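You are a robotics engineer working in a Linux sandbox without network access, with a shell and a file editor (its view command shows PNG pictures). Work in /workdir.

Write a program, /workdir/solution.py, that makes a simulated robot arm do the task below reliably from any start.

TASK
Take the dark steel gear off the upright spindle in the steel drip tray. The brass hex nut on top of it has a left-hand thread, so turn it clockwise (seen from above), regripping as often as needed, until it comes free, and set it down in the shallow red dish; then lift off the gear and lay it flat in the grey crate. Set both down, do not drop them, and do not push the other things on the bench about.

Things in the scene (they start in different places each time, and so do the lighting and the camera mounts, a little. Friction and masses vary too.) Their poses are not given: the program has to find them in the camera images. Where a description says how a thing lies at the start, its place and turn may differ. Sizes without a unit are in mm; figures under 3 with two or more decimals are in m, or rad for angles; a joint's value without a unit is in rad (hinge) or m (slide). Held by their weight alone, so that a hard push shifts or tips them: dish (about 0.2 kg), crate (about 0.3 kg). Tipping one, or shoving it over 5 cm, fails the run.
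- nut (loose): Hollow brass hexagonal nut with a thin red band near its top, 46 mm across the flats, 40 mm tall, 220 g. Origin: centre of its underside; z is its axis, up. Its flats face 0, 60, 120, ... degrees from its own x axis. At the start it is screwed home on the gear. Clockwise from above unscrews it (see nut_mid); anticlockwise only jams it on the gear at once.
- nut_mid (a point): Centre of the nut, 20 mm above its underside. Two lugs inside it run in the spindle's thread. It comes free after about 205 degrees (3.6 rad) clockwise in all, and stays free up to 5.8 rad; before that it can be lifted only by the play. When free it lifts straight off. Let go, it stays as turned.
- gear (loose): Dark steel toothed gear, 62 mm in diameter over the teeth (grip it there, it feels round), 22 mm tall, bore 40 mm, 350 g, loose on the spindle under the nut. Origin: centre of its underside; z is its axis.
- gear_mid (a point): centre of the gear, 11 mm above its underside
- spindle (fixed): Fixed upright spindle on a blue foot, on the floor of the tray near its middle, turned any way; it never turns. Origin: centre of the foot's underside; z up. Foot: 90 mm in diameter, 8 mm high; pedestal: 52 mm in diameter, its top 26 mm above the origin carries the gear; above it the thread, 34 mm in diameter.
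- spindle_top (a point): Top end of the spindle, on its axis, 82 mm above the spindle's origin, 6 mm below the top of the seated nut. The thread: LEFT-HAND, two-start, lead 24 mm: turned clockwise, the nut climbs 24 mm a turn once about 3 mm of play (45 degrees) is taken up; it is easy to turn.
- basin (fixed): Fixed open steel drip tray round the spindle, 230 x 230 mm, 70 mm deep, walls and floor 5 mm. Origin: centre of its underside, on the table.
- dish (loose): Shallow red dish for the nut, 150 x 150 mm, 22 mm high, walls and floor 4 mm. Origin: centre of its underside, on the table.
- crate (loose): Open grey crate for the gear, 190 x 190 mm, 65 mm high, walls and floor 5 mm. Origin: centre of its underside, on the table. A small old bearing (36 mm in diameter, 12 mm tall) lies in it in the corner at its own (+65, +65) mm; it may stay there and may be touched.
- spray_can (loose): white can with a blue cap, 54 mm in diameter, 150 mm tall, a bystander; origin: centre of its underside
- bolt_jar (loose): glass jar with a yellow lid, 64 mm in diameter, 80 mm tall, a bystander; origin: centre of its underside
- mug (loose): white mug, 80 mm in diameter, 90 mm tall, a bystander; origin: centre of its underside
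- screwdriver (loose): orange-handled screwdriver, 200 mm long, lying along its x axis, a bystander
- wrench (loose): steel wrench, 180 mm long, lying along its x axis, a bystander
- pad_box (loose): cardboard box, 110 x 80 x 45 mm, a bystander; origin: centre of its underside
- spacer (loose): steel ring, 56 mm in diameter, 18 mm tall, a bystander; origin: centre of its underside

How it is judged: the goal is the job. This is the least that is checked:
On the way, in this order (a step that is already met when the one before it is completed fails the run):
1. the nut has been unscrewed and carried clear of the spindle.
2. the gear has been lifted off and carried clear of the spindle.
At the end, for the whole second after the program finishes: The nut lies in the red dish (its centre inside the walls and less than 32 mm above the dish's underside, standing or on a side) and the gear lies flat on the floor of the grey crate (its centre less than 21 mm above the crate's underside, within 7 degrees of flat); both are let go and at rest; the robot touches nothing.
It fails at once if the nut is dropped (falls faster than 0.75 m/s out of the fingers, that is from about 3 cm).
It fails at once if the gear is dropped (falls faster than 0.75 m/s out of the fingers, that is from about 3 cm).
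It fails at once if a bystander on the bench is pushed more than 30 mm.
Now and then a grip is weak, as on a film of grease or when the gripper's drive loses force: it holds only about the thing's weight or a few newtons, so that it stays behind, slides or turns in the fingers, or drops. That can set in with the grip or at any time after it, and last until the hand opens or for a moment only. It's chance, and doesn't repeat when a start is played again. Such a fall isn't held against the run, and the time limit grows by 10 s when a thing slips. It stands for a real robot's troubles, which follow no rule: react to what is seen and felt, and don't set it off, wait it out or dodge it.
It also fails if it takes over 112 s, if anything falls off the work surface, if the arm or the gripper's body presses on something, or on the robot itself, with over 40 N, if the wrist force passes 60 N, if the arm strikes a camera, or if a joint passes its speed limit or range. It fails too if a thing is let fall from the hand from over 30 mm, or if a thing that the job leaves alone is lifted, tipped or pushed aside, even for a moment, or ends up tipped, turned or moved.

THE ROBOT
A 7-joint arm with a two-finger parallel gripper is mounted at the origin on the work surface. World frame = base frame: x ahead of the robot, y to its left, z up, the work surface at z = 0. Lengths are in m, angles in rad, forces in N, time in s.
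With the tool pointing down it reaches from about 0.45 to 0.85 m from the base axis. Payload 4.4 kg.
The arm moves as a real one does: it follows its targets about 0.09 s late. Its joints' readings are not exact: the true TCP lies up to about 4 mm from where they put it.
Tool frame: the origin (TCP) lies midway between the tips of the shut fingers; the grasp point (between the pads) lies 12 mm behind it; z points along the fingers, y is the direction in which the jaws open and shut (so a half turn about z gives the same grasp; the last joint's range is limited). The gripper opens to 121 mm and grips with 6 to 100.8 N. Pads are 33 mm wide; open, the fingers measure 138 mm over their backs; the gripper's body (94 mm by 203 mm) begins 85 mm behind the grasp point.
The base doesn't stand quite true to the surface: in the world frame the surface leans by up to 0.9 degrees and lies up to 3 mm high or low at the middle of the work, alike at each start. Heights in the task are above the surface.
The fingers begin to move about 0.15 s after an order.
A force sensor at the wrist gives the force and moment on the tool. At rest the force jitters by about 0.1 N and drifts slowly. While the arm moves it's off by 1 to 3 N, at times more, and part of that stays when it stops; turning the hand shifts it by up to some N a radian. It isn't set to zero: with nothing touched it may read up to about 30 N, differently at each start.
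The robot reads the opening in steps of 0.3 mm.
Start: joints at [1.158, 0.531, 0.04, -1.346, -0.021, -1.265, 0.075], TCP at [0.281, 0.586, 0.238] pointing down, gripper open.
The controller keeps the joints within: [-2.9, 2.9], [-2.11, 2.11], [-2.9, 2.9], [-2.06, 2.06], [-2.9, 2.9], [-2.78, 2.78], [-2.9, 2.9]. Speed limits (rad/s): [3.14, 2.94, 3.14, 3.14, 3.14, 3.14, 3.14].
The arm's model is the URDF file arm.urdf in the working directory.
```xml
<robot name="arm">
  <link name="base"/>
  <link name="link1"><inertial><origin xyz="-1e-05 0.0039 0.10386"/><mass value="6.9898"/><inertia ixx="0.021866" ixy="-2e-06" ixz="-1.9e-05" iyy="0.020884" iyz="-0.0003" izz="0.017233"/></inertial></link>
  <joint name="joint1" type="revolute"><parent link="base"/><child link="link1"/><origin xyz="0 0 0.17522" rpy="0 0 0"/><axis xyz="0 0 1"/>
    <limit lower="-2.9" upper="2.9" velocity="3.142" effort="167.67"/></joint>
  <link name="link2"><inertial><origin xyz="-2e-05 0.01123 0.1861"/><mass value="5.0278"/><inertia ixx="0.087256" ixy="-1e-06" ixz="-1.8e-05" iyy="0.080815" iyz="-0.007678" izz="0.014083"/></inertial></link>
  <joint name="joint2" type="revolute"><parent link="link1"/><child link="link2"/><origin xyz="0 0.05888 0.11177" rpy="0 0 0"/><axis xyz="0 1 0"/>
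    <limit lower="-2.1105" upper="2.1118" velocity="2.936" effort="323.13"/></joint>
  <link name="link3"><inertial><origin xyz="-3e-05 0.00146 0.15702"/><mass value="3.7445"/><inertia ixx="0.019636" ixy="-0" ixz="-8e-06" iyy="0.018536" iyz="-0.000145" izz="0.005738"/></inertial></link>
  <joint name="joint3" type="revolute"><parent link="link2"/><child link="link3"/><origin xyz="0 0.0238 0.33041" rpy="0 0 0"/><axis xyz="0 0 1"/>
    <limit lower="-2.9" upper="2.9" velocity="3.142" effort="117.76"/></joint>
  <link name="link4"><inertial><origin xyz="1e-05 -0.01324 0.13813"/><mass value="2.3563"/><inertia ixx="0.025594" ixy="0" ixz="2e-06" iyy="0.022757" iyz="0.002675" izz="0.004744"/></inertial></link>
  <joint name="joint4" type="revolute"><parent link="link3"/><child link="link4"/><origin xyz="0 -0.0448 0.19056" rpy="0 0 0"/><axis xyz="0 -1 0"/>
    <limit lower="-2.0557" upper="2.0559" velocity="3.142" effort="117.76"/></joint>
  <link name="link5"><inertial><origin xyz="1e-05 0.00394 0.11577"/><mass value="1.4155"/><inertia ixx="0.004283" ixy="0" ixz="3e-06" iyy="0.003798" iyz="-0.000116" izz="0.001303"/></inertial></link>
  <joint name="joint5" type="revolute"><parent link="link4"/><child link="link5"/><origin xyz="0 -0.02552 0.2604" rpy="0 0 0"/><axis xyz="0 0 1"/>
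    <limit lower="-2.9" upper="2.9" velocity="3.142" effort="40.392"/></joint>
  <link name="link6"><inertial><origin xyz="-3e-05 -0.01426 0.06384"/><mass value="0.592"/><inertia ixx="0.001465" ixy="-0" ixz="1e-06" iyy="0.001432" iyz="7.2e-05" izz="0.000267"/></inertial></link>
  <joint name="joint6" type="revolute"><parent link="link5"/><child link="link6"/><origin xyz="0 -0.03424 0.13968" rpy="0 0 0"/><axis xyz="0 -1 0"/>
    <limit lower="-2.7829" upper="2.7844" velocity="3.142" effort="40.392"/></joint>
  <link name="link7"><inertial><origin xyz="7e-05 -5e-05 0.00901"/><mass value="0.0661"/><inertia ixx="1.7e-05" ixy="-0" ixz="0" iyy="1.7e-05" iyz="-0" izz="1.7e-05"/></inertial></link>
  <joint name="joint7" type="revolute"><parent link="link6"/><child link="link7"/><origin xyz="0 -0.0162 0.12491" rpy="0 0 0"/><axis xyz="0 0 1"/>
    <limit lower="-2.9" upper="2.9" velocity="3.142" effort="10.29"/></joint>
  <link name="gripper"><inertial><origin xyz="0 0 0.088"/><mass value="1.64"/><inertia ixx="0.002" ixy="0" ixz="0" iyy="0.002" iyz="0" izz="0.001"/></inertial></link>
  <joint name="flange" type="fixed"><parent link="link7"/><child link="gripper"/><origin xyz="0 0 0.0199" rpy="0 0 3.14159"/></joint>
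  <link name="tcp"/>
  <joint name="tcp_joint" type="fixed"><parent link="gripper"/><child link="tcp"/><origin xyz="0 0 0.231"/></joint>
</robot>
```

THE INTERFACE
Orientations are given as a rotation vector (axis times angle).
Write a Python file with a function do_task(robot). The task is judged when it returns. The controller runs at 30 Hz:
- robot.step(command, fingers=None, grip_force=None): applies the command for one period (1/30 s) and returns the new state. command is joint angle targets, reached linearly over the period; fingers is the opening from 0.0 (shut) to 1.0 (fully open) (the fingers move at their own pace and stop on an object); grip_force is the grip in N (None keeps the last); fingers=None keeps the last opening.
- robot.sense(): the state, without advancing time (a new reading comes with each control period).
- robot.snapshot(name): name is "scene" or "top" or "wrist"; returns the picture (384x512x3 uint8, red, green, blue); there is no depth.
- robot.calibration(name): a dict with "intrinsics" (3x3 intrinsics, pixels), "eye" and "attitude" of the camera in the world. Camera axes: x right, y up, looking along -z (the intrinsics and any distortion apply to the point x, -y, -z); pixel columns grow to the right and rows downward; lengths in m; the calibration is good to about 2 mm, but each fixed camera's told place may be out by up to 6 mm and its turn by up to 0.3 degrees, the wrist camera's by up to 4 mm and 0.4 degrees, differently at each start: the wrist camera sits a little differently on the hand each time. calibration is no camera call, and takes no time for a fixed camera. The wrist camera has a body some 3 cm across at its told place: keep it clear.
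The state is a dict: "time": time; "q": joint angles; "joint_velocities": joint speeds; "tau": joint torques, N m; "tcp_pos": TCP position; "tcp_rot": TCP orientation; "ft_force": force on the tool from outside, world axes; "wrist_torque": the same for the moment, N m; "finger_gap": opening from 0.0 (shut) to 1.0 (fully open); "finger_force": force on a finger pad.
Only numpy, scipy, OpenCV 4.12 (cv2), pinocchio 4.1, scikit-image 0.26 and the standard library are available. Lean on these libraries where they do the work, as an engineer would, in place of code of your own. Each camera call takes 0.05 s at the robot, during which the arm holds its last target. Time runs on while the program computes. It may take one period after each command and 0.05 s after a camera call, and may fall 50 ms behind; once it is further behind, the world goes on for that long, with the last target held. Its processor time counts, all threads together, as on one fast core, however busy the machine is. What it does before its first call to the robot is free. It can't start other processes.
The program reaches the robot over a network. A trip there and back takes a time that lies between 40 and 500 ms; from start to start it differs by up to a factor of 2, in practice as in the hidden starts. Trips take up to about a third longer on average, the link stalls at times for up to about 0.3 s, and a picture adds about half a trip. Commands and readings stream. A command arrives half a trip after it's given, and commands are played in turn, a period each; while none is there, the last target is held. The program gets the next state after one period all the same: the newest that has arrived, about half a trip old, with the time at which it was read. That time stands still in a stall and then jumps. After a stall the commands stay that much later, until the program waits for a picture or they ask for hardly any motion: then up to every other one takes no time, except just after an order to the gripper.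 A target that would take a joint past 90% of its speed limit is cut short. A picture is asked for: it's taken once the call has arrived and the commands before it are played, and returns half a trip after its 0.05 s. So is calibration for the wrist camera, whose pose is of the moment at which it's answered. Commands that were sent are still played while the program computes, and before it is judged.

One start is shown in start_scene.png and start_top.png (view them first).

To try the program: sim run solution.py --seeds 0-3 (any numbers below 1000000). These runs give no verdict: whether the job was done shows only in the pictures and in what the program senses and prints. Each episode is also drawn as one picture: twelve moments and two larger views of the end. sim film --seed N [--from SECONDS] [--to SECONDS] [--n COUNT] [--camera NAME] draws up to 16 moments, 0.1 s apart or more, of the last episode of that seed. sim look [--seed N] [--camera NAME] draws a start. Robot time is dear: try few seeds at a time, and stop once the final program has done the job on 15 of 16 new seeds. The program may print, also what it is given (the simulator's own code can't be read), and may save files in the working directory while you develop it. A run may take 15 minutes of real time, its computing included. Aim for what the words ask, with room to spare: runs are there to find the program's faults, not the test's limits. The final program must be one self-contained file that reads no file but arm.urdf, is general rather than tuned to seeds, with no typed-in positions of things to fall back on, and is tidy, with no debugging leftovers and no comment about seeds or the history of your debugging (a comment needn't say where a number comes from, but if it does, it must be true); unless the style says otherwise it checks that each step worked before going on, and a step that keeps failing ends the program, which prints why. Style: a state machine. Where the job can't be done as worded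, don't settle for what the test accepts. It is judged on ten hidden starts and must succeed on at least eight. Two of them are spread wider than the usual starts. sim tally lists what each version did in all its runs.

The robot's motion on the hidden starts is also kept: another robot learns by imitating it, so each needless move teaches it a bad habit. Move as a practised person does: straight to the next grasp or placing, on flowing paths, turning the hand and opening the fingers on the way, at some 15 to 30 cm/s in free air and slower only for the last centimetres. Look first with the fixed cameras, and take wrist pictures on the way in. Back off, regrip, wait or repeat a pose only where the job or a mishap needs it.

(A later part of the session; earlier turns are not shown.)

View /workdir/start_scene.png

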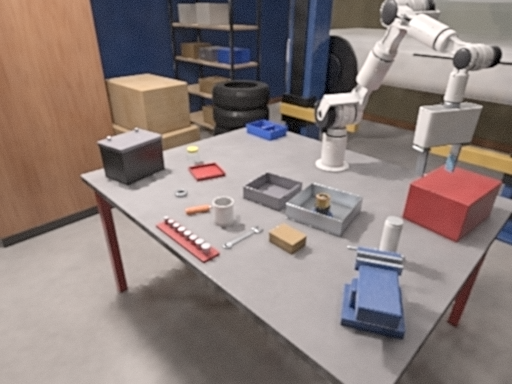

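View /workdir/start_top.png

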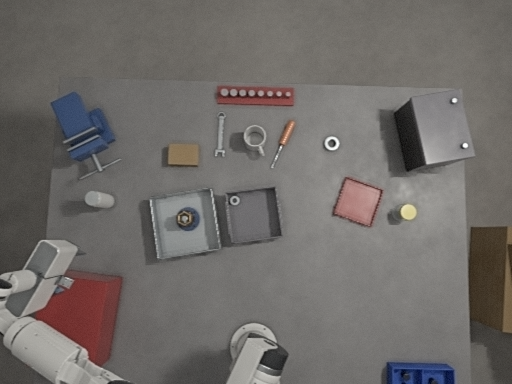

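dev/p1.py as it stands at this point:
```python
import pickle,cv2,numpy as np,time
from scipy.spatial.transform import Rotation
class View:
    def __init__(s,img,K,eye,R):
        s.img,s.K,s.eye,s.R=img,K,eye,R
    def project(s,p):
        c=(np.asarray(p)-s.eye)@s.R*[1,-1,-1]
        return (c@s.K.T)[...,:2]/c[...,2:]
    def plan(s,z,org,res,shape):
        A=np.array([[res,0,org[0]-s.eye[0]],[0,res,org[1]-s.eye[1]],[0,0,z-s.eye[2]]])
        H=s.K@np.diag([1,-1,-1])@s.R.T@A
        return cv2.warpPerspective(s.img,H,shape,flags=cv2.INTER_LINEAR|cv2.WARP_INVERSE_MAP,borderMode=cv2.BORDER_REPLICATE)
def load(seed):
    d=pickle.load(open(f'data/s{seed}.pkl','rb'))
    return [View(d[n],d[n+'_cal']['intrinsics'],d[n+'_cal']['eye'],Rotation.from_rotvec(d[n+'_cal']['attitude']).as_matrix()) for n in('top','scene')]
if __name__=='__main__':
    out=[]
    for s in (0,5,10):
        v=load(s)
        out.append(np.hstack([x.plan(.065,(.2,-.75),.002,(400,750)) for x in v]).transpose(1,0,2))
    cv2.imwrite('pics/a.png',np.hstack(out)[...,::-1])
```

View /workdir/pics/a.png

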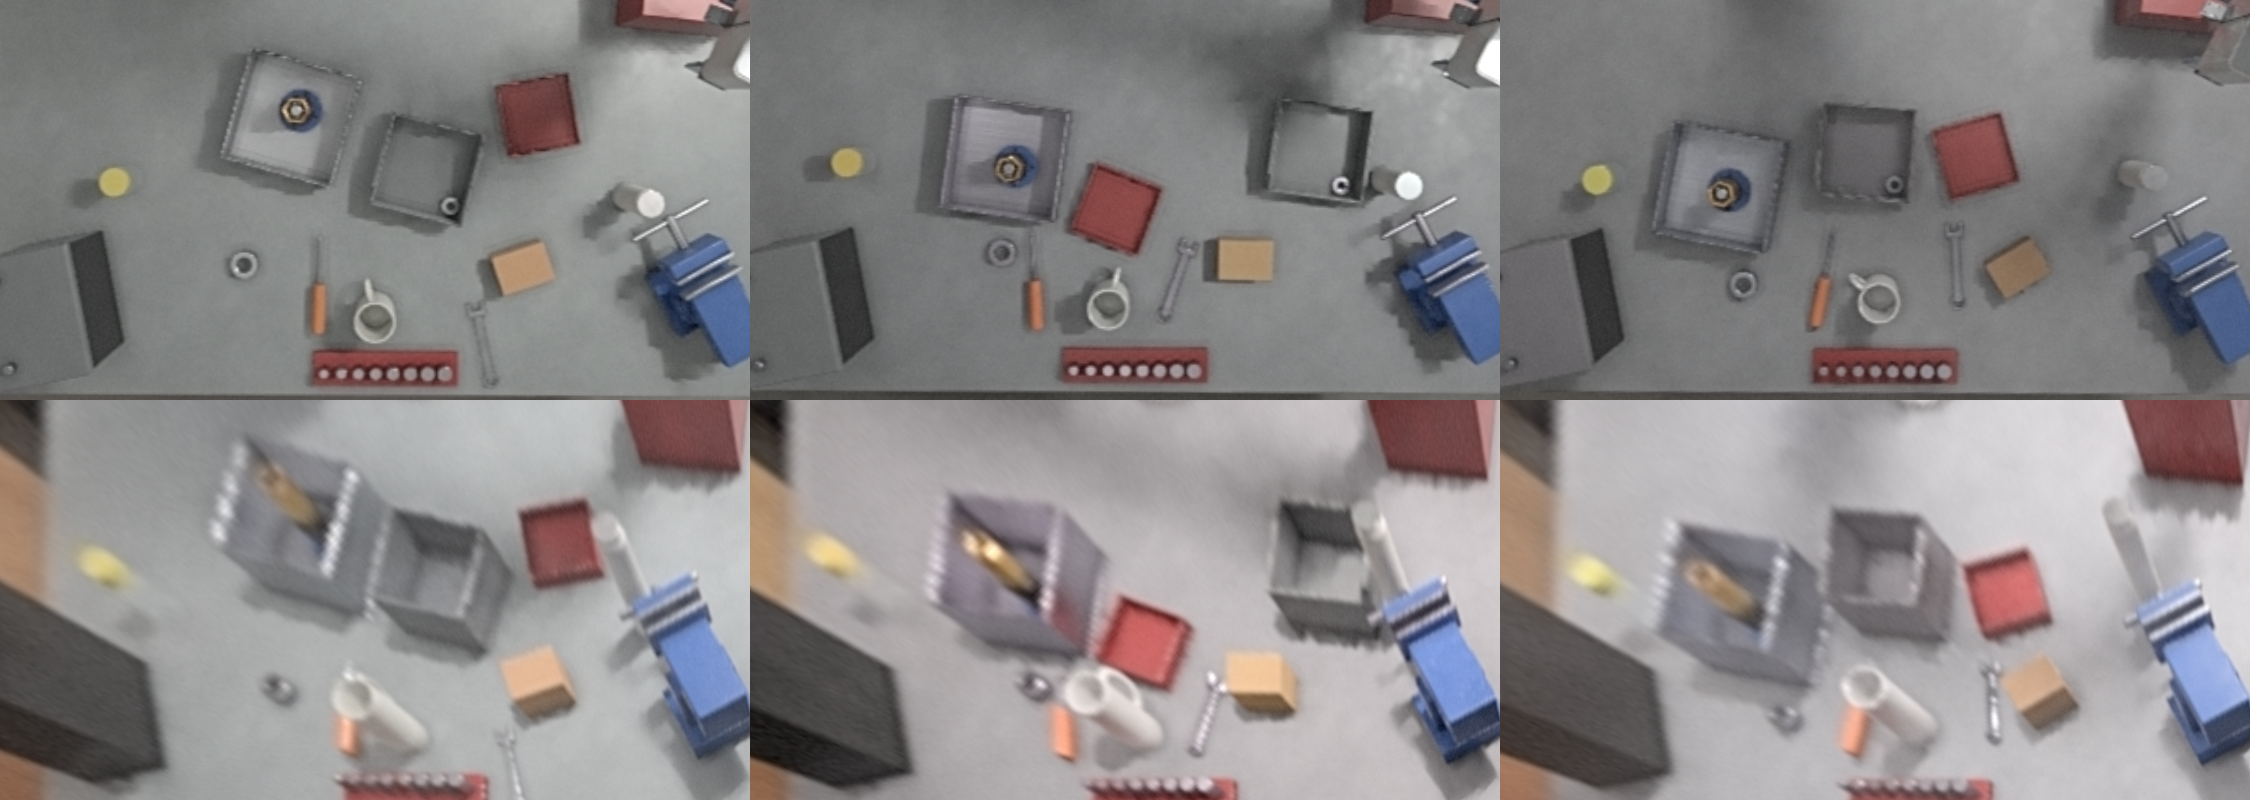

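```bash
cd /workdir; cat > dev/p2.py <<'E'
import sys; sys.path.insert(0,'dev')
from p1 import *
cv2.setNumThreads(1)
ORG=np.array([.15,-.8]);RES=.003;SH=(280,534)
def xy(px): return ORG+RES*np.asarray(px,float)
def chroma(img):
    f=cv2.GaussianBlur(img,(0,0),.7).astype(np.float32)+4
    return f/f.sum(2,keepdims=True)
def blobs(mask):
    cs,_=cv2.findContours(mask.astype(np.uint8),cv2.RETR_EXTERNAL,cv2.CHAIN_APPROX_NONE)
    return [c for c in cs if len(c)>12]
def find_dish(v):
    c=chroma(v.plan(.018,ORG,RES,SH))
    m=(c[...,0]-np.maximum(c[...,1],c[...,2])>.07)&(c[...,1]-c[...,2]<.05)
    best=[]
    for b in blobs(m):
        ctr,(w,h),a=cv2.minAreaRect(b)
        e=abs(w*RES-.15)+abs(h*RES-.15)+.15*(1-cv2.contourArea(b)/max(w*h,1))
        best.append((e,xy(ctr),np.radians(a)))
    best.sort(key=lambda t:t[0]); return best[:2]
def find_nut(v):
    c=chroma(v.plan(.088,ORG,RES,SH))
    blue=(c[...,2]-c[...,0]>.10).astype(np.float32)
    brass=((c[...,0]-c[...,2]>.08)&(c[...,1]-c[...,2]>.03)).astype(np.float32)
    g=np.hypot(*np.mgrid[-20:21,-20:21])*RES
    def ring(m,a,b):
        k=((g>=a)&(g<b)).astype(np.float32); return cv2.filter2D(m,-1,k/k.sum())
    sc=ring(blue,.03,.052)*np.maximum(ring(brass,.016,.027)-ring(brass,.033,.05),0)
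    _,mx,_,p=cv2.minMaxLoc(sc)
    yy,xx=np.nonzero(brass); k=np.hypot(xx-p[0],yy-p[1])*RES<.04
    ctr,r=cv2.minEnclosingCircle(np.c_[xx[k],yy[k]].astype(np.float32))
    return mx,xy(ctr),r*RES
def find_square(v,side,z,ok):
    g=np.log(cv2.cvtColor(v.plan(z,ORG,RES,SH),cv2.COLOR_RGB2GRAY).astype(np.float32)+10)
    g=cv2.GaussianBlur(g,(0,0),.7)
    gx,gy=cv2.Sobel(g,-1,1,0)/8,cv2.Sobel(g,-1,0,1)/8
    n=int(side/RES);best=[]
    for a in np.radians(np.arange(0,90,3)):
        u=np.array([np.cos(a),np.sin(a)]);w=np.array([-u[1],u[0]])
        sides=[]
        for nrm,t in((u,w),(w,u)):
            e=np.clip(np.abs(gx*nrm[0]+gy*nrm[1]),0,.06)-.5*np.clip(np.abs(gx*t[0]+gy*t[1]),0,.06)
            k=np.zeros((n+1|1,)*2,np.float32);c=len(k)//2
            cv2.line(k,tuple(np.round((c-t*n*.47)*16).astype(int)),tuple(np.round((c+t*n*.47)*16).astype(int)),1,2,8,4)
            line=cv2.filter2D(e.astype(np.float32),-1,k/k.sum())
            for s in(1,-1):
                d=s*nrm*side/2/RES
                sides.append(cv2.warpAffine(line,np.array([[1,0,d[0]],[0,1,d[1]]]),SH))
        sc=(np.min(sides,0)+np.mean(sides,0))/2/.06*ok
        _,mx,_,p=cv2.minMaxLoc(sc)
        best.append((mx,xy(p),a))
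    best.sort(key=lambda t:-t[0])
    b=best[0]
    sec=[x for x in best if np.linalg.norm(x[1]-b[1])>.04]
    return b,sec[0][0] if sec else 0
if __name__=='__main__':
  out=[]
  for s in range(16):
    top,sc=load(s);t=time.process_time()
    d=find_dish(top);n=find_nut(top)
    P=xy(np.stack(np.meshgrid(np.arange(SH[0]),np.arange(SH[1])),-1))
    ok=(np.linalg.norm(P-n[1],axis=2)>.17)&(np.linalg.norm(P-d[0][1],axis=2)>.15)&(abs(np.linalg.norm(P,axis=2)-.64)<.26)
    c,sec=find_square(top,.185,.065,ok)
    print(s,'dish',np.round([d[0][0],d[1][0],*d[0][1]],3),'nut',np.round([n[0],*n[1],n[2]],3),'crate',np.round([c[0],sec,*c[1],c[2]],3),round(time.process_time()-t,3))
    im=top.plan(.065,ORG,RES,SH)
    cv2.polylines(im,[cv2.boxPoints((tuple((c[1]-ORG)/RES),(63,63),np.degrees(c[2]))).round().astype(int)],True,(0,255,0))
    for p in(d[0][1],n[1]): cv2.circle(im,tuple(((p-ORG)/RES).round().astype(int)),2,(0,255,0),-1)
    out.append(im.transpose(1,0,2))
  cv2.imwrite('pics/a.png',np.vstack([np.hstack(out[i*4:i*4+4]) for i in range(4)])[...,::-1])
E
python3 dev/p2.py
```

View /workdir/pics/a.png

```text
0 dish [0.018 0.231 0.429 0.334] nut [ 0.052  0.421 -0.155  0.022] crate [0.644 0.303 0.54  0.097 1.309] 0.571
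1 dish [ 0.027  0.185  0.592 -0.311] nut [0.083 0.429 0.327 0.024] crate [0.581 0.267 0.618 0.112 0.052] 0.431
2 dish [0.026 0.237 0.581 0.179] nut [ 0.131  0.626 -0.107  0.028] crate [ 0.565  0.354  0.384 -0.335  1.414] 0.396
3 dish [ 0.027  0.194  0.429 -0.378] nut [0.067 0.444 0.232 0.025] crate [ 0.865  0.324  0.507 -0.053  0.   ] 0.401
4 dish [0.03  0.194 0.573 0.314] nut [ 0.02   0.475 -0.028  0.02 ] crate [ 0.738  0.709  0.564 -0.383  0.   ] 0.386
5 dish [ 0.025  0.18   0.625 -0.022] nut [ 0.088  0.534 -0.23   0.022] crate [0.722 0.321 0.501 0.388 1.466] 0.405
6 dish [0.014 0.197 0.571 0.089] nut [0.    0.729 0.232 0.038] crate [ 0.676  0.545  0.618 -0.269  0.314] 0.406
7 dish [0.025 0.196 0.575 0.337] nut [ 0.201  0.491 -0.386  0.027] crate [0.72  0.596 0.477 0.046 1.466] 0.404
8 dish [ 0.026  0.195  0.517 -0.284] nut [0.017 0.428 0.076 0.024] crate [0.717 0.362 0.474 0.382 1.466] 0.416
9 dish [0.028 0.136 0.494 0.383] nut [ 0.163  0.574 -0.386  0.027] crate [0.686 0.393 0.471 0.085 1.361] 0.416
10 dish [0.016 0.187 0.514 0.205] nut [ 0.129  0.585 -0.299  0.027] crate [ 0.498  0.296  0.504 -0.017  1.466] 0.427
11 dish [ 0.025  0.222  0.413 -0.391] nut [ 0.032  0.416 -0.118  0.023] crate [0.706 0.274 0.525 0.295 0.   ] 0.447
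12 dish [0.03  0.192 0.392 0.377] nut [ 0.062  0.464 -0.174  0.026] crate [0.725 0.311 0.63  0.133 0.   ] 0.425
13 dish [0.017 0.199 0.397 0.261] nut [ 0.054  0.549 -0.335  0.024] crate [ 0.605  0.556  0.537 -0.041  0.105] 0.445
14 dish [ 0.027  0.195  0.389 -0.348] nut [0.072 0.538 0.212 0.023] crate [ 0.68   0.65   0.654 -0.113  1.309] 0.44
15 dish [ 0.024  0.194  0.517 -0.221] nut [ 0.    0.15 -0.8   0.  ] crate [0.728 0.404 0.522 0.397 0.157] 0.432
```

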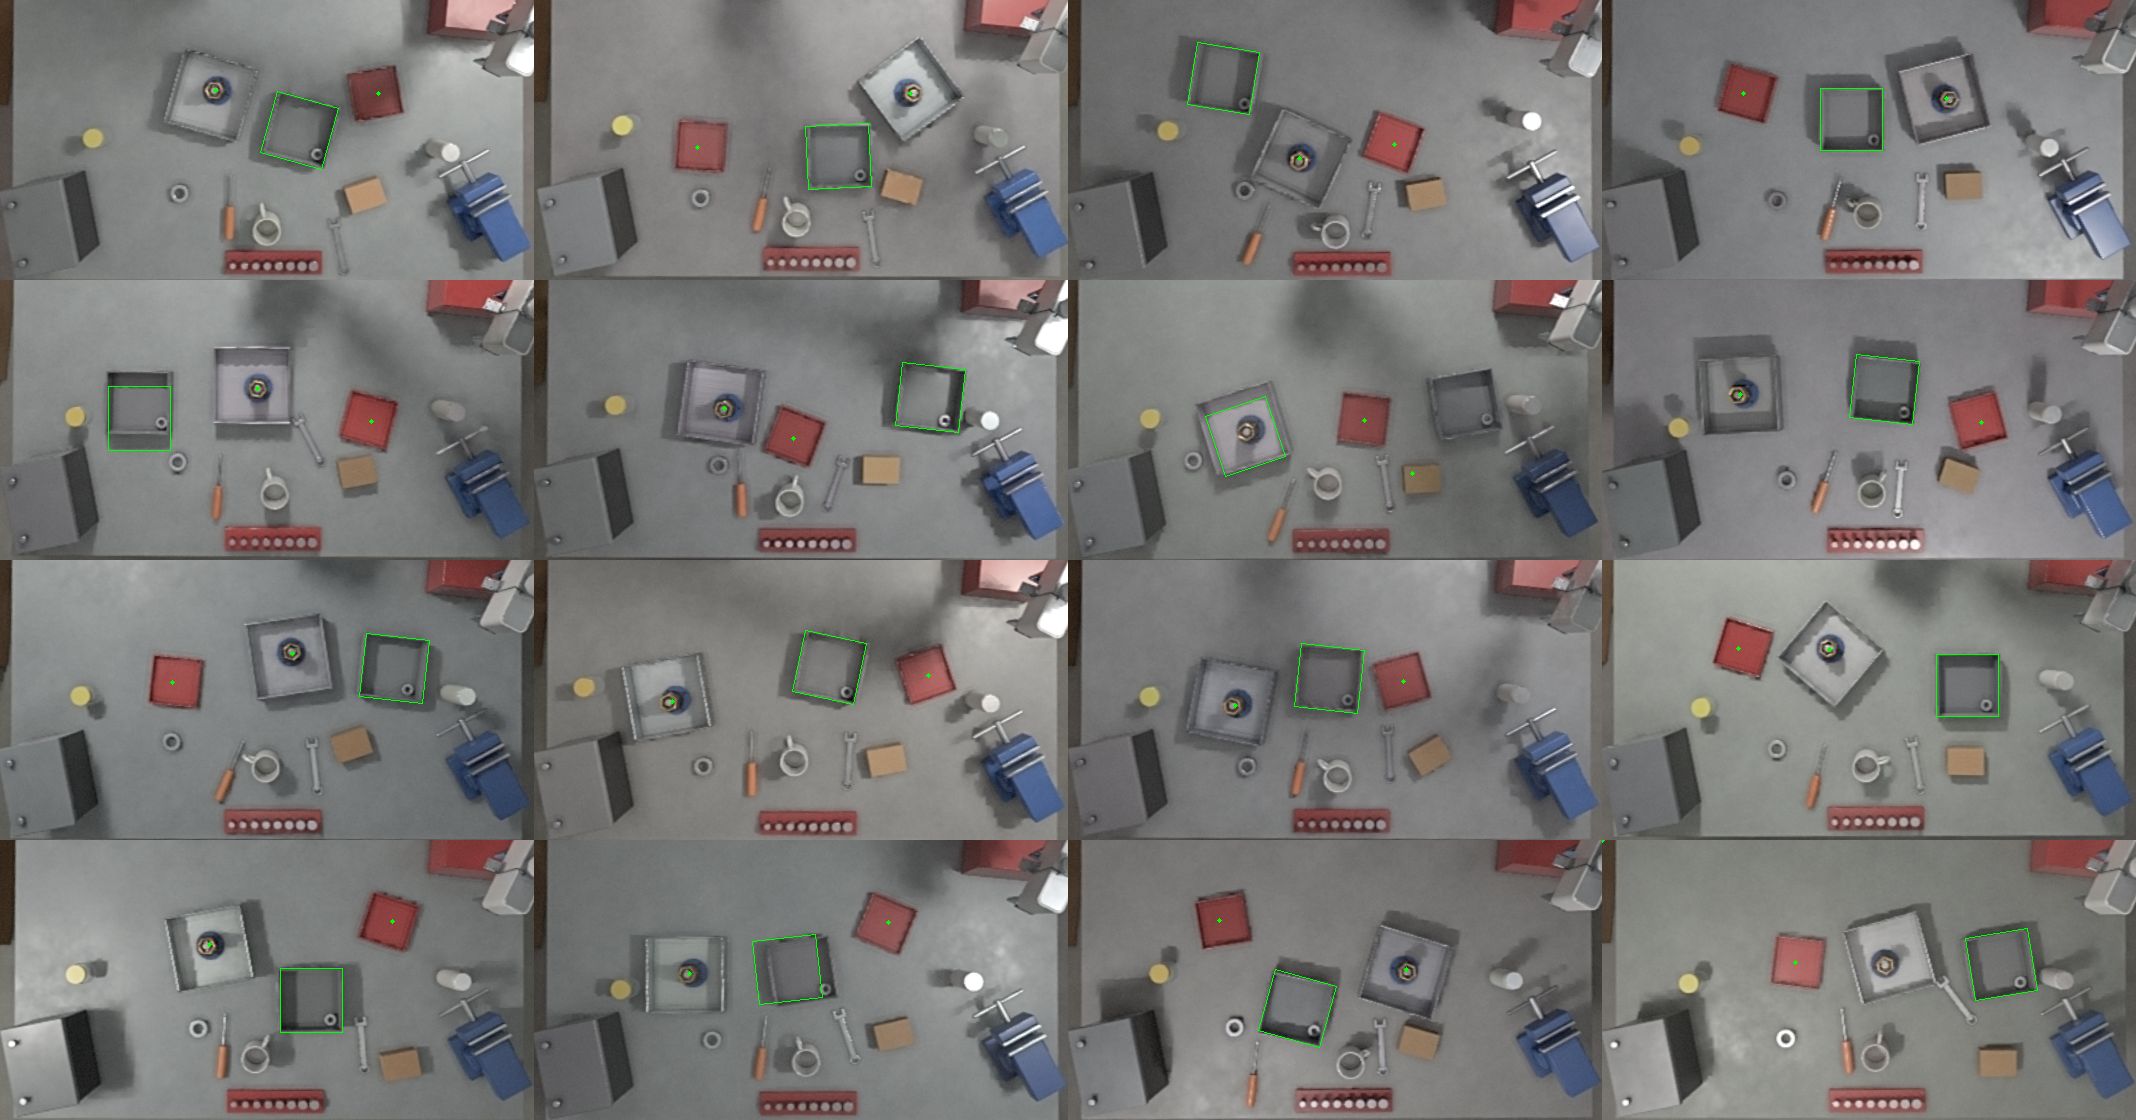

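```bash
cd /workdir; cat > dev/z.py <<'E'
import sys; sys.path.insert(0,'dev')
from p1 import *
rows=[]
for grp,h,z in(([(6,.6,-.27),(15,.52,.05),(4,.475,-.028),(8,.428,.076),(7,.49,-.386)],.08,.088),([(4,.52,-.383),(13,.537,-.02),(7,.477,.046),(14,.654,-.113),(10,.5,-.017)],.16,.065)):
  for k in(0,1):
    rows.append(np.hstack([load(s)[k].plan(z,(x-h,y-h),2*h/320,(320,320)) for s,x,y in grp]))
cv2.imwrite('pics/a.png',np.vstack(rows)[...,::-1])
E
python3 dev/z.py
```

View /workdir/pics/a.png

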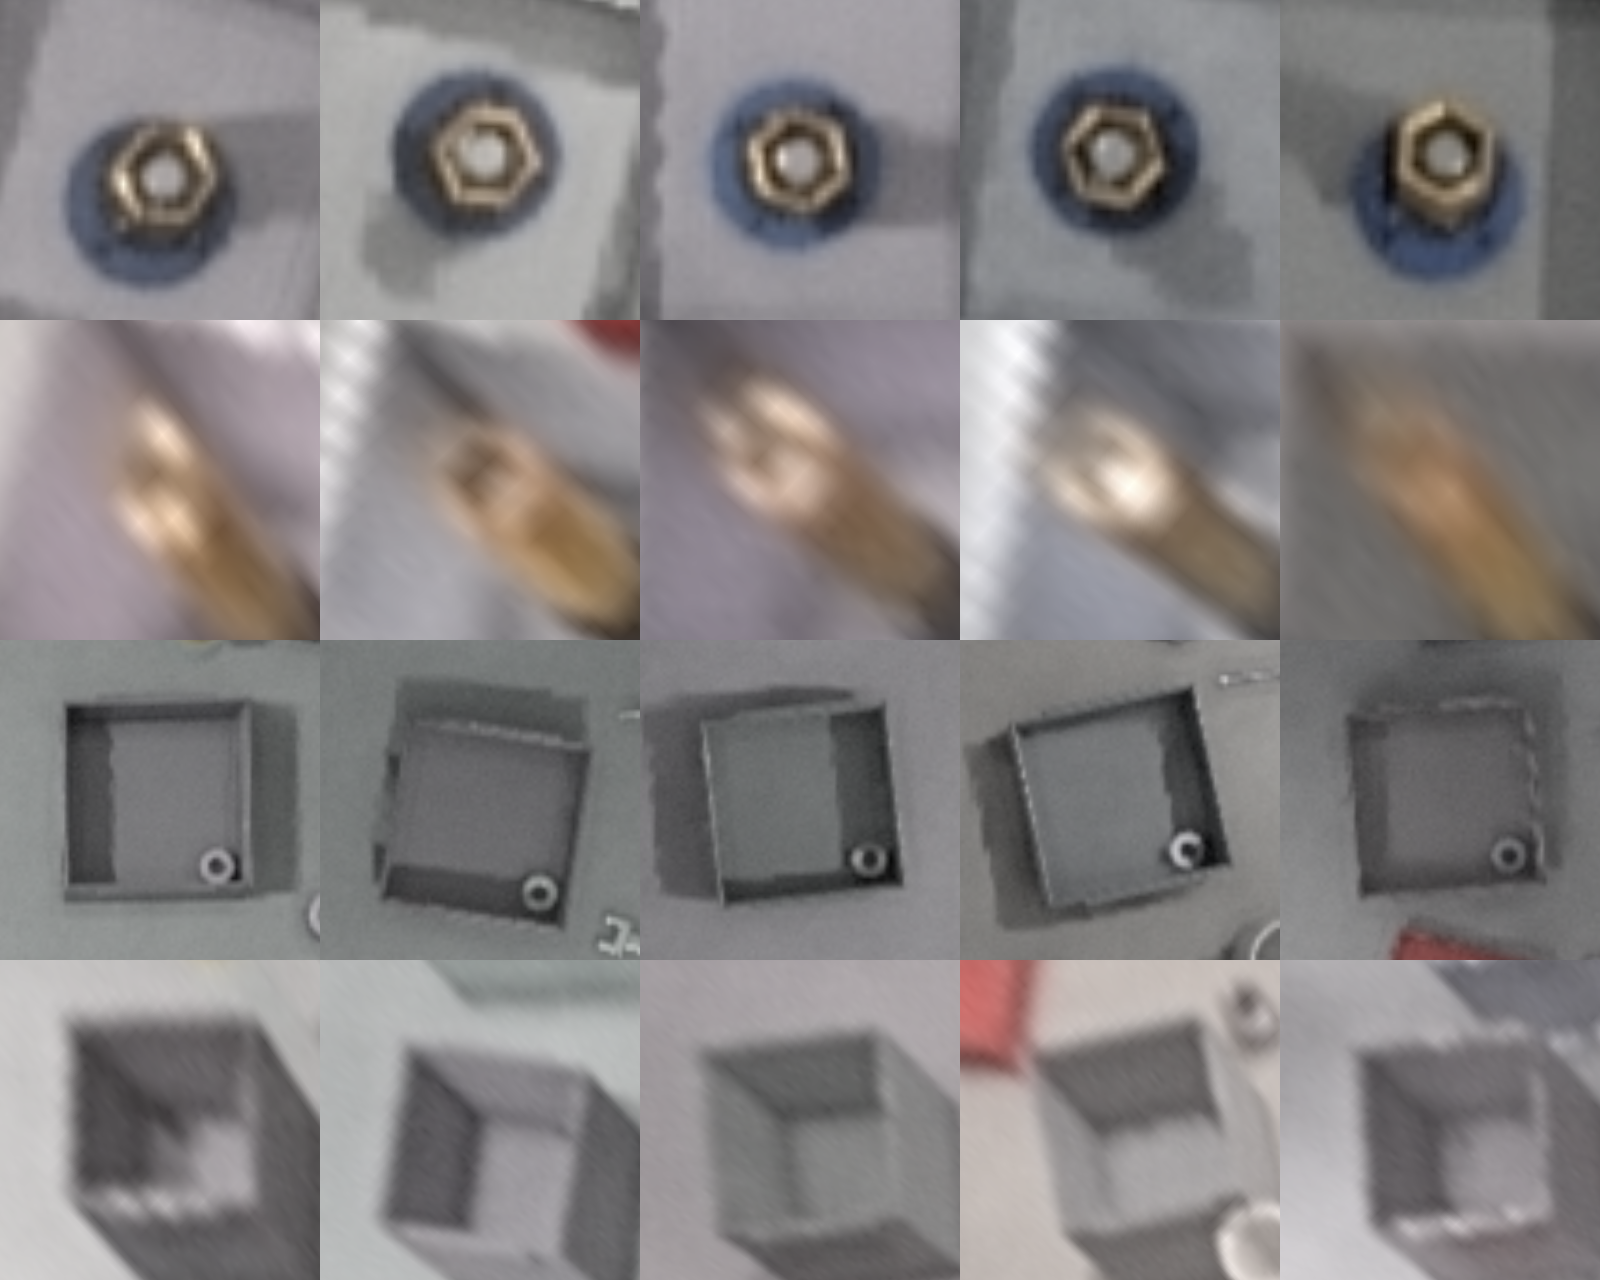

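```bash
cd /workdir; cat > dev/base.py <<'E'
import cv2
import numpy as np
import pinocchio as pin
from scipy import ndimage, optimize
from scipy.spatial.transform import Rotation

cv2.setNumThreads(1)
DT = 1 / 30
NUT_FLATS, NUT_HEIGHT = 0.046, 0.040
NUT_TOP = 0.093
MAX_GAP = 0.121

def unit(angle):
    return np.stack([np.cos(angle), np.sin(angle)], -1)

def at_height(xy, z):
    xy = np.asarray(xy, float)
    return np.concatenate([xy, np.broadcast_to(z, xy.shape[:-1])[..., None]], -1)

def polygon(sides, apothem, yaw, count, share=0.8):
    """Points on the sides of regular polygons about the origin, and their normals: (..., sides, count, 2)."""
    angle = np.asarray(yaw)[..., None, None] + 2 * np.pi / sides * np.arange(sides)[:, None]
    along = np.linspace(-share, share, count)[:, None] * apothem * np.tan(np.pi / sides)
    points = apothem * unit(angle) + along * unit(angle + np.pi / 2)
    return points, np.broadcast_to(unit(angle), points.shape)

class View:
    def __init__(self, image, intrinsics, eye, rotation):
        self.image, self.eye, self.rotation, self.intrinsics = image, np.asarray(eye), rotation, intrinsics
        self.matrix = intrinsics @ np.diag([1.0, -1.0, -1.0]) @ rotation.T
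        self.log = np.log(image.astype(np.float32) + 10)
        self.grey = self.log.mean(2)
        self.warmth = self.log[..., 0] - self.log[..., 2]

    def project(self, points):
        h = (points - self.eye) @ self.matrix.T
        return h[..., :2] / h[..., 2:]

    def on_plane(self, pixel, z):
        ray = np.linalg.solve(self.matrix, [*pixel, 1.0])
        return self.eye + ray * (z - self.eye[2]) / ray[2]

    def sample(self, field, points):
        pixels = self.project(points)
        return ndimage.map_coordinates(field, [pixels[..., 1], pixels[..., 0]], order=1, mode="nearest")

    def plan(self, field, z, grid):
        to_world = np.array([[grid.cell, 0, grid.origin[0]], [0, grid.cell, grid.origin[1]], [0, 0, z]])
        to_world[:, 2] -= self.eye
        return cv2.warpPerspective(field, self.matrix @ to_world, grid.size,
                                   flags=cv2.INTER_LINEAR | cv2.WARP_INVERSE_MAP, borderMode=cv2.BORDER_REPLICATE)

class Grid:
    def __init__(self, low, high, cell):
        self.origin, self.cell = np.asarray(low, float), cell
        self.size = tuple(int(n) for n in (np.asarray(high) - self.origin) / cell)
        self.xy = self.to_world(np.stack(np.meshgrid(*map(np.arange, self.size)), -1))

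    def to_world(self, cells):
        return self.origin + self.cell * np.asarray(cells, float)

    def ring_mean(self, plan, inner, outer):
        n = int(outer / self.cell) + 1
        radius = np.hypot(*np.mgrid[-n:n + 1, -n:n + 1]) * self.cell
        kernel = ((radius >= inner) & (radius < outer)).astype(np.float32)
        return cv2.filter2D(plan, -1, kernel / kernel.sum())

    def peaks(self, score, count):
        rows, cols = np.nonzero(score == cv2.dilate(score, np.ones((7, 7), np.uint8)))
        order = np.argsort(-score[rows, cols])[:count]
        return self.xy[rows[order], cols[order]], score[rows[order], cols[order]]

BENCH = Grid((0.15, -0.80), (0.99, 0.80), 0.003)

def offsets(reach, step):
    line = np.arange(-reach, reach + step / 2, step)
    return np.stack(np.meshgrid(line, line), -1).reshape(-1, 2)

def find_spindle(top):
    warm = top.plan(top.warmth, NUT_TOP, BENCH)
    around = BENCH.ring_mean(warm, 0.062, 0.080)
    brass = BENCH.ring_mean(warm, 0.015, 0.025) - around
    blue = around - BENCH.ring_mean(warm, 0.032, 0.050)
    (centre, c2), (score, s2) = BENCH.peaks(np.minimum(brass, 2 * blue), 2)
    yaws = np.radians(np.arange(0, 60, 4))
    centres = centre + offsets(0.009, 0.001)
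    def level(apothem):
        points = centres[:, None, None, None] + polygon(6, apothem, yaws, 3, 0.7)[0]
        return top.sample(top.log[..., 0], at_height(points, NUT_TOP)).mean((2, 3))
    fit = 2 * level(0.0205) - level(0.015) - level(0.026)
    i, j = np.unravel_index(fit.argmax(), fit.shape)
    return centres[i], yaws[j], score, s2

def find_dish(top):
    log = cv2.GaussianBlur(top.plan(top.log, 0.018, BENCH), (0, 0), 0.7)
    red = (log[..., 0] - log[..., 1] > 0.22) & (log[..., 1] - log[..., 2] < 0.2)
    fits = []
    for contour in cv2.findContours(red.astype(np.uint8), cv2.RETR_EXTERNAL, cv2.CHAIN_APPROX_SIMPLE)[0]:
        centre, size, angle = cv2.minAreaRect(contour)
        empty = 1 - cv2.contourArea(contour) / max(np.prod(size), 1)
        misfit = np.abs(np.array(size) * BENCH.cell / 0.15 - 1).sum() + empty
        fits.append((misfit, BENCH.to_world(centre), np.radians(angle)))
    return min(fits, key=lambda fit: fit[0])

def rim_score(views, centres, yaws, side, z):
    points, normals = polygon(4, side / 2 - 0.0025, yaws, 12, 0.9)
    points = points + centres[..., None, None, :]
    total = 0
    for view in views:
        inner, rim, outer = (view.sample(view.grey, at_height(points + d * normals, z)) for d in (-0.006, 0, 0.006))
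        sides = (np.abs(np.tanh((rim - inner) / 0.15).mean(-1)) + np.abs(np.tanh((rim - outer) / 0.15).mean(-1))) / 2
        total = total + (sides.mean(-1) + sides.min(-1)) / 2
    return total / len(views)

def find_crate(top, scene, taken):
    grey = top.plan(top.grey, 0.017, BENCH)
    ring = BENCH.ring_mean(grey, 0.009, 0.016)
    score = np.minimum(ring - BENCH.ring_mean(grey, 0, 0.005), ring - BENCH.ring_mean(grey, 0.020, 0.025))
    bearings, rs = BENCH.peaks(score, 25)
    yaws = np.radians(np.arange(0, 360, 3))
    centres = bearings[:, None] - 0.065 * np.sqrt(2) * unit(yaws + np.pi / 4)
    fit = rim_score([top], centres, yaws, 0.19, 0.065)
    for place in taken:
        fit[np.linalg.norm(centres - place, axis=-1) < 0.15] = 0
    fits = []
    for i in np.argsort(-fit.max(1))[:4]:
        j = fit[i].argmax()
        near = centres[i, j] + offsets(0.006, 0.003)[:, None]
        turns = yaws[j] + np.radians([-3, -1.5, 0, 1.5, 3])
        fine = rim_score([top, scene], near, turns, 0.19, 0.065)
        a, b = np.unravel_index(fine.argmax(), fine.shape)
        fits.append((fine[a, b], near[a, 0], turns[b], i, rs[i]))
    return sorted(fits, key=lambda f: -f[0])

class Kinematics:
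    FREE = [0, 1, 3, 4, 5, 6]
    def __init__(self):
        self.model = pin.buildModelFromUrdf("arm.urdf")
        self.data = self.model.createData()
        self.tcp = self.model.getFrameId("tcp")
    def forward(self, q):
        pin.framesForwardKinematics(self.model, self.data, q)
        return self.data.oMf[self.tcp].copy()
    def inverse(self, pose, q):
        goal = tool_rotation(pose[3])
        q = q.copy()
        for _ in range(20):
            frame = self.forward(q)
            error = np.r_[pose[:3] - frame.translation, pin.log3(goal @ frame.rotation.T)]
            if np.abs(error).max() < 1e-6:
                break
            jac = pin.computeFrameJacobian(self.model, self.data, q, self.tcp, pin.LOCAL_WORLD_ALIGNED)
            q[self.FREE] += np.linalg.solve(jac[:, self.FREE], error)
        return q

def tool_rotation(yaw):
    c, s = np.cos(yaw), np.sin(yaw)
    return np.array([[c, s, 0], [s, -c, 0], [0, 0, -1]])

def trajectory(start, legs, blend=0.4):
    poses, times = [start], [0.0]
    for pose, speed in legs:
        step = pose - poses[-1]
        times.append(times[-1] + max(np.linalg.norm(step[:3]) / speed, abs(step[3]) / 1.5, 1e-3))
        poses.append(pose)
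    half = int(blend / DT / 2)
    ticks = np.arange(-2 * half, times[-1] / DT + 2 * half + 1) * DT
    window = np.hanning(2 * half + 3)[1:-1]
    return np.stack([np.convolve(np.interp(ticks, times, axis), window / window.sum(), "valid") for axis in np.transpose(poses)], -1)
E
cat > dev/t1.py <<'E'
import sys,pickle,time; sys.path.insert(0,'dev')
from base import *
def load(seed):
    d=pickle.load(open(f'data/s{seed}.pkl','rb'))
    return [View(d[n],d[n+'_cal']['intrinsics'],d[n+'_cal']['eye'],Rotation.from_rotvec(d[n+'_cal']['attitude']).as_matrix()) for n in('top','scene')]
out=[]
np.set_printoptions(precision=3,suppress=True,linewidth=200)
for s in range(16):
    top,sc=load(s);t=time.process_time()
    d=find_dish(top);n=find_spindle(top);t1=time.process_time()
    c=find_crate(top,sc,[d[1],n[0]])
    print(s,np.r_[d[0],d[1]],np.r_[n[0],np.degrees(n[1]),n[2],n[3]],np.r_[c[0][0],c[1][0],c[0][1],c[0][2],c[0][3],c[0][4]],round(t1-t,3),round(time.process_time()-t1,3))
    c=c[0];px=lambda p:(p-BENCH.origin)/BENCH.cell
    im=top.plan(top.image,.065,BENCH)
    cv2.polylines(im,[cv2.boxPoints((tuple(px(c[1])),(63,63),np.degrees(c[2]))).round().astype(int)],True,(0,255,0))
    for p in(d[1],n[0]): cv2.circle(im,tuple(px(p).round().astype(int)),2,(0,255,0),-1)
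    out.append(im.transpose(1,0,2))
cv2.imwrite('pics/a.png',np.vstack([np.hstack(out[i*4:i*4+4]) for i in range(4)])[...,::-1])
k=Kinematics();d=pickle.load(open('data/s0.pkl','rb'));q=d['s']['q'];T=k.forward(q);print(T,d['s']['tcp_pos'])
print(np.arctan2(T.rotation[1,0],T.rotation[0,0]))
print(T.rotation.T@(d['wrist_cal']['eye']-T.translation),T.rotation.T@Rotation.from_rotvec(d['wrist_cal']['attitude']).as_matrix())
for p in([.42,0,.02],[.45,0,.2],[.65,0,.02],[.85,0,.02],[.85,0,.2]): print(k.inverse(np.r_[p,0],k.inverse(np.r_[.5,.3,.2,.5],q)))
E
python3 dev/t1.py
```

View /workdir/pics/a.png

```text
0 [0.084 0.43  0.334] [ 0.42  -0.155 52.     0.269  0.151] [0.488 0.395 0.535 0.105 6.021 0.    0.638] 0.062 0.058
1 [ 0.149  0.593 -0.311] [ 0.427  0.332 28.     0.264  0.164] [0.396 0.245 0.619 0.116 0.026 0.    0.454] 0.051 0.052
2 [0.154 0.581 0.179] [ 0.629 -0.106 20.     0.283  0.064] [ 0.327  0.289  0.388 -0.335  6.1    5.     0.297] 0.056 0.06
3 [ 0.158  0.429 -0.378] [ 0.446  0.237 56.     0.246  0.079] [ 0.428  0.194  0.505 -0.052  0.     0.     0.438] 0.05 0.056
4 [0.173 0.573 0.314] [ 0.474 -0.028 44.     0.261  0.146] [ 0.575  0.454  0.52  -0.385  6.257  0.     0.431] 0.049 0.052
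5 [ 0.149  0.626 -0.022] [ 0.535 -0.228 16.     0.267  0.135] [0.447 0.415 0.508 0.388 6.152 0.    0.762] 0.05 0.052
6 [0.071 0.571 0.089] [ 0.602 -0.261 40.     0.153  0.127] [0.42  0.163 0.526 0.395 0.183 0.    0.332] 0.049 0.049
7 [0.154 0.575 0.337] [ 0.493 -0.388  0.     0.303  0.144] [0.39  0.265 0.478 0.045 6.152 0.    0.72 ] 0.05 0.051
8 [ 0.166  0.517 -0.284] [ 0.424  0.073 44.     0.262  0.136] [0.431 0.334 0.475 0.381 6.178 0.    0.441] 0.047 0.054
9 [0.172 0.495 0.384] [ 0.574 -0.389 24.     0.237  0.15 ] [0.423 0.347 0.469 0.086 6.074 0.    0.583] 0.049 0.05
10 [0.088 0.514 0.205] [ 0.584 -0.302 40.     0.228  0.118] [ 0.339  0.188  0.505 -0.015  6.205  0.     0.354] 0.049 0.053
11 [ 0.16   0.413 -0.391] [ 0.414 -0.121 16.     0.253  0.172] [0.533 0.432 0.532 0.302 0.    0.    0.465] 0.05 0.054
12 [0.182 0.392 0.377] [ 0.466 -0.178  8.     0.229  0.113] [0.5   0.313 0.631 0.134 0.026 0.    0.691] 0.052 0.056
13 [0.095 0.398 0.261] [ 0.55  -0.336  8.     0.215  0.069] [0.461 0.296 0.543 0.002 0.157 0.    0.564] 0.05 0.052
14 [ 0.173  0.389 -0.347] [ 0.543  0.213 32.     0.294  0.114] [ 0.427  0.392  0.658 -0.115  6.074  0.     0.726] 0.051 0.055
15 [ 0.13   0.518 -0.221] [ 0.523  0.048 32.     0.142  0.116] [0.429 0.281 0.522 0.398 0.183 0.    0.643] 0.051 0.053
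  R =
    0.431976     0.901885 -0.000400371
    0.901885    -0.431977 -0.000585471
-0.000700978 -0.000108179           -1
  p = 0.280633 0.585928 0.238209
 [0.281 0.586 0.238]
1.1241130615640975
[ 0.077 -0.014 -0.211] [[-0.001  0.972  0.233]
 [ 1.     0.001 -0.001]
 [-0.001  0.233 -0.972]]
[ 0.059  0.461  0.04  -2.21  -0.04  -0.471  0.131]
[ 0.051  0.213  0.04  -1.939 -0.01  -0.989  0.096]
[ 0.034  0.743  0.04  -1.579 -0.037 -0.82   0.089]
[ 0.031  1.107  0.04  -0.774 -0.038 -1.261  0.061]
[ 0.036  1.035  0.04  -0.474 -0.035 -1.634  0.055]
```

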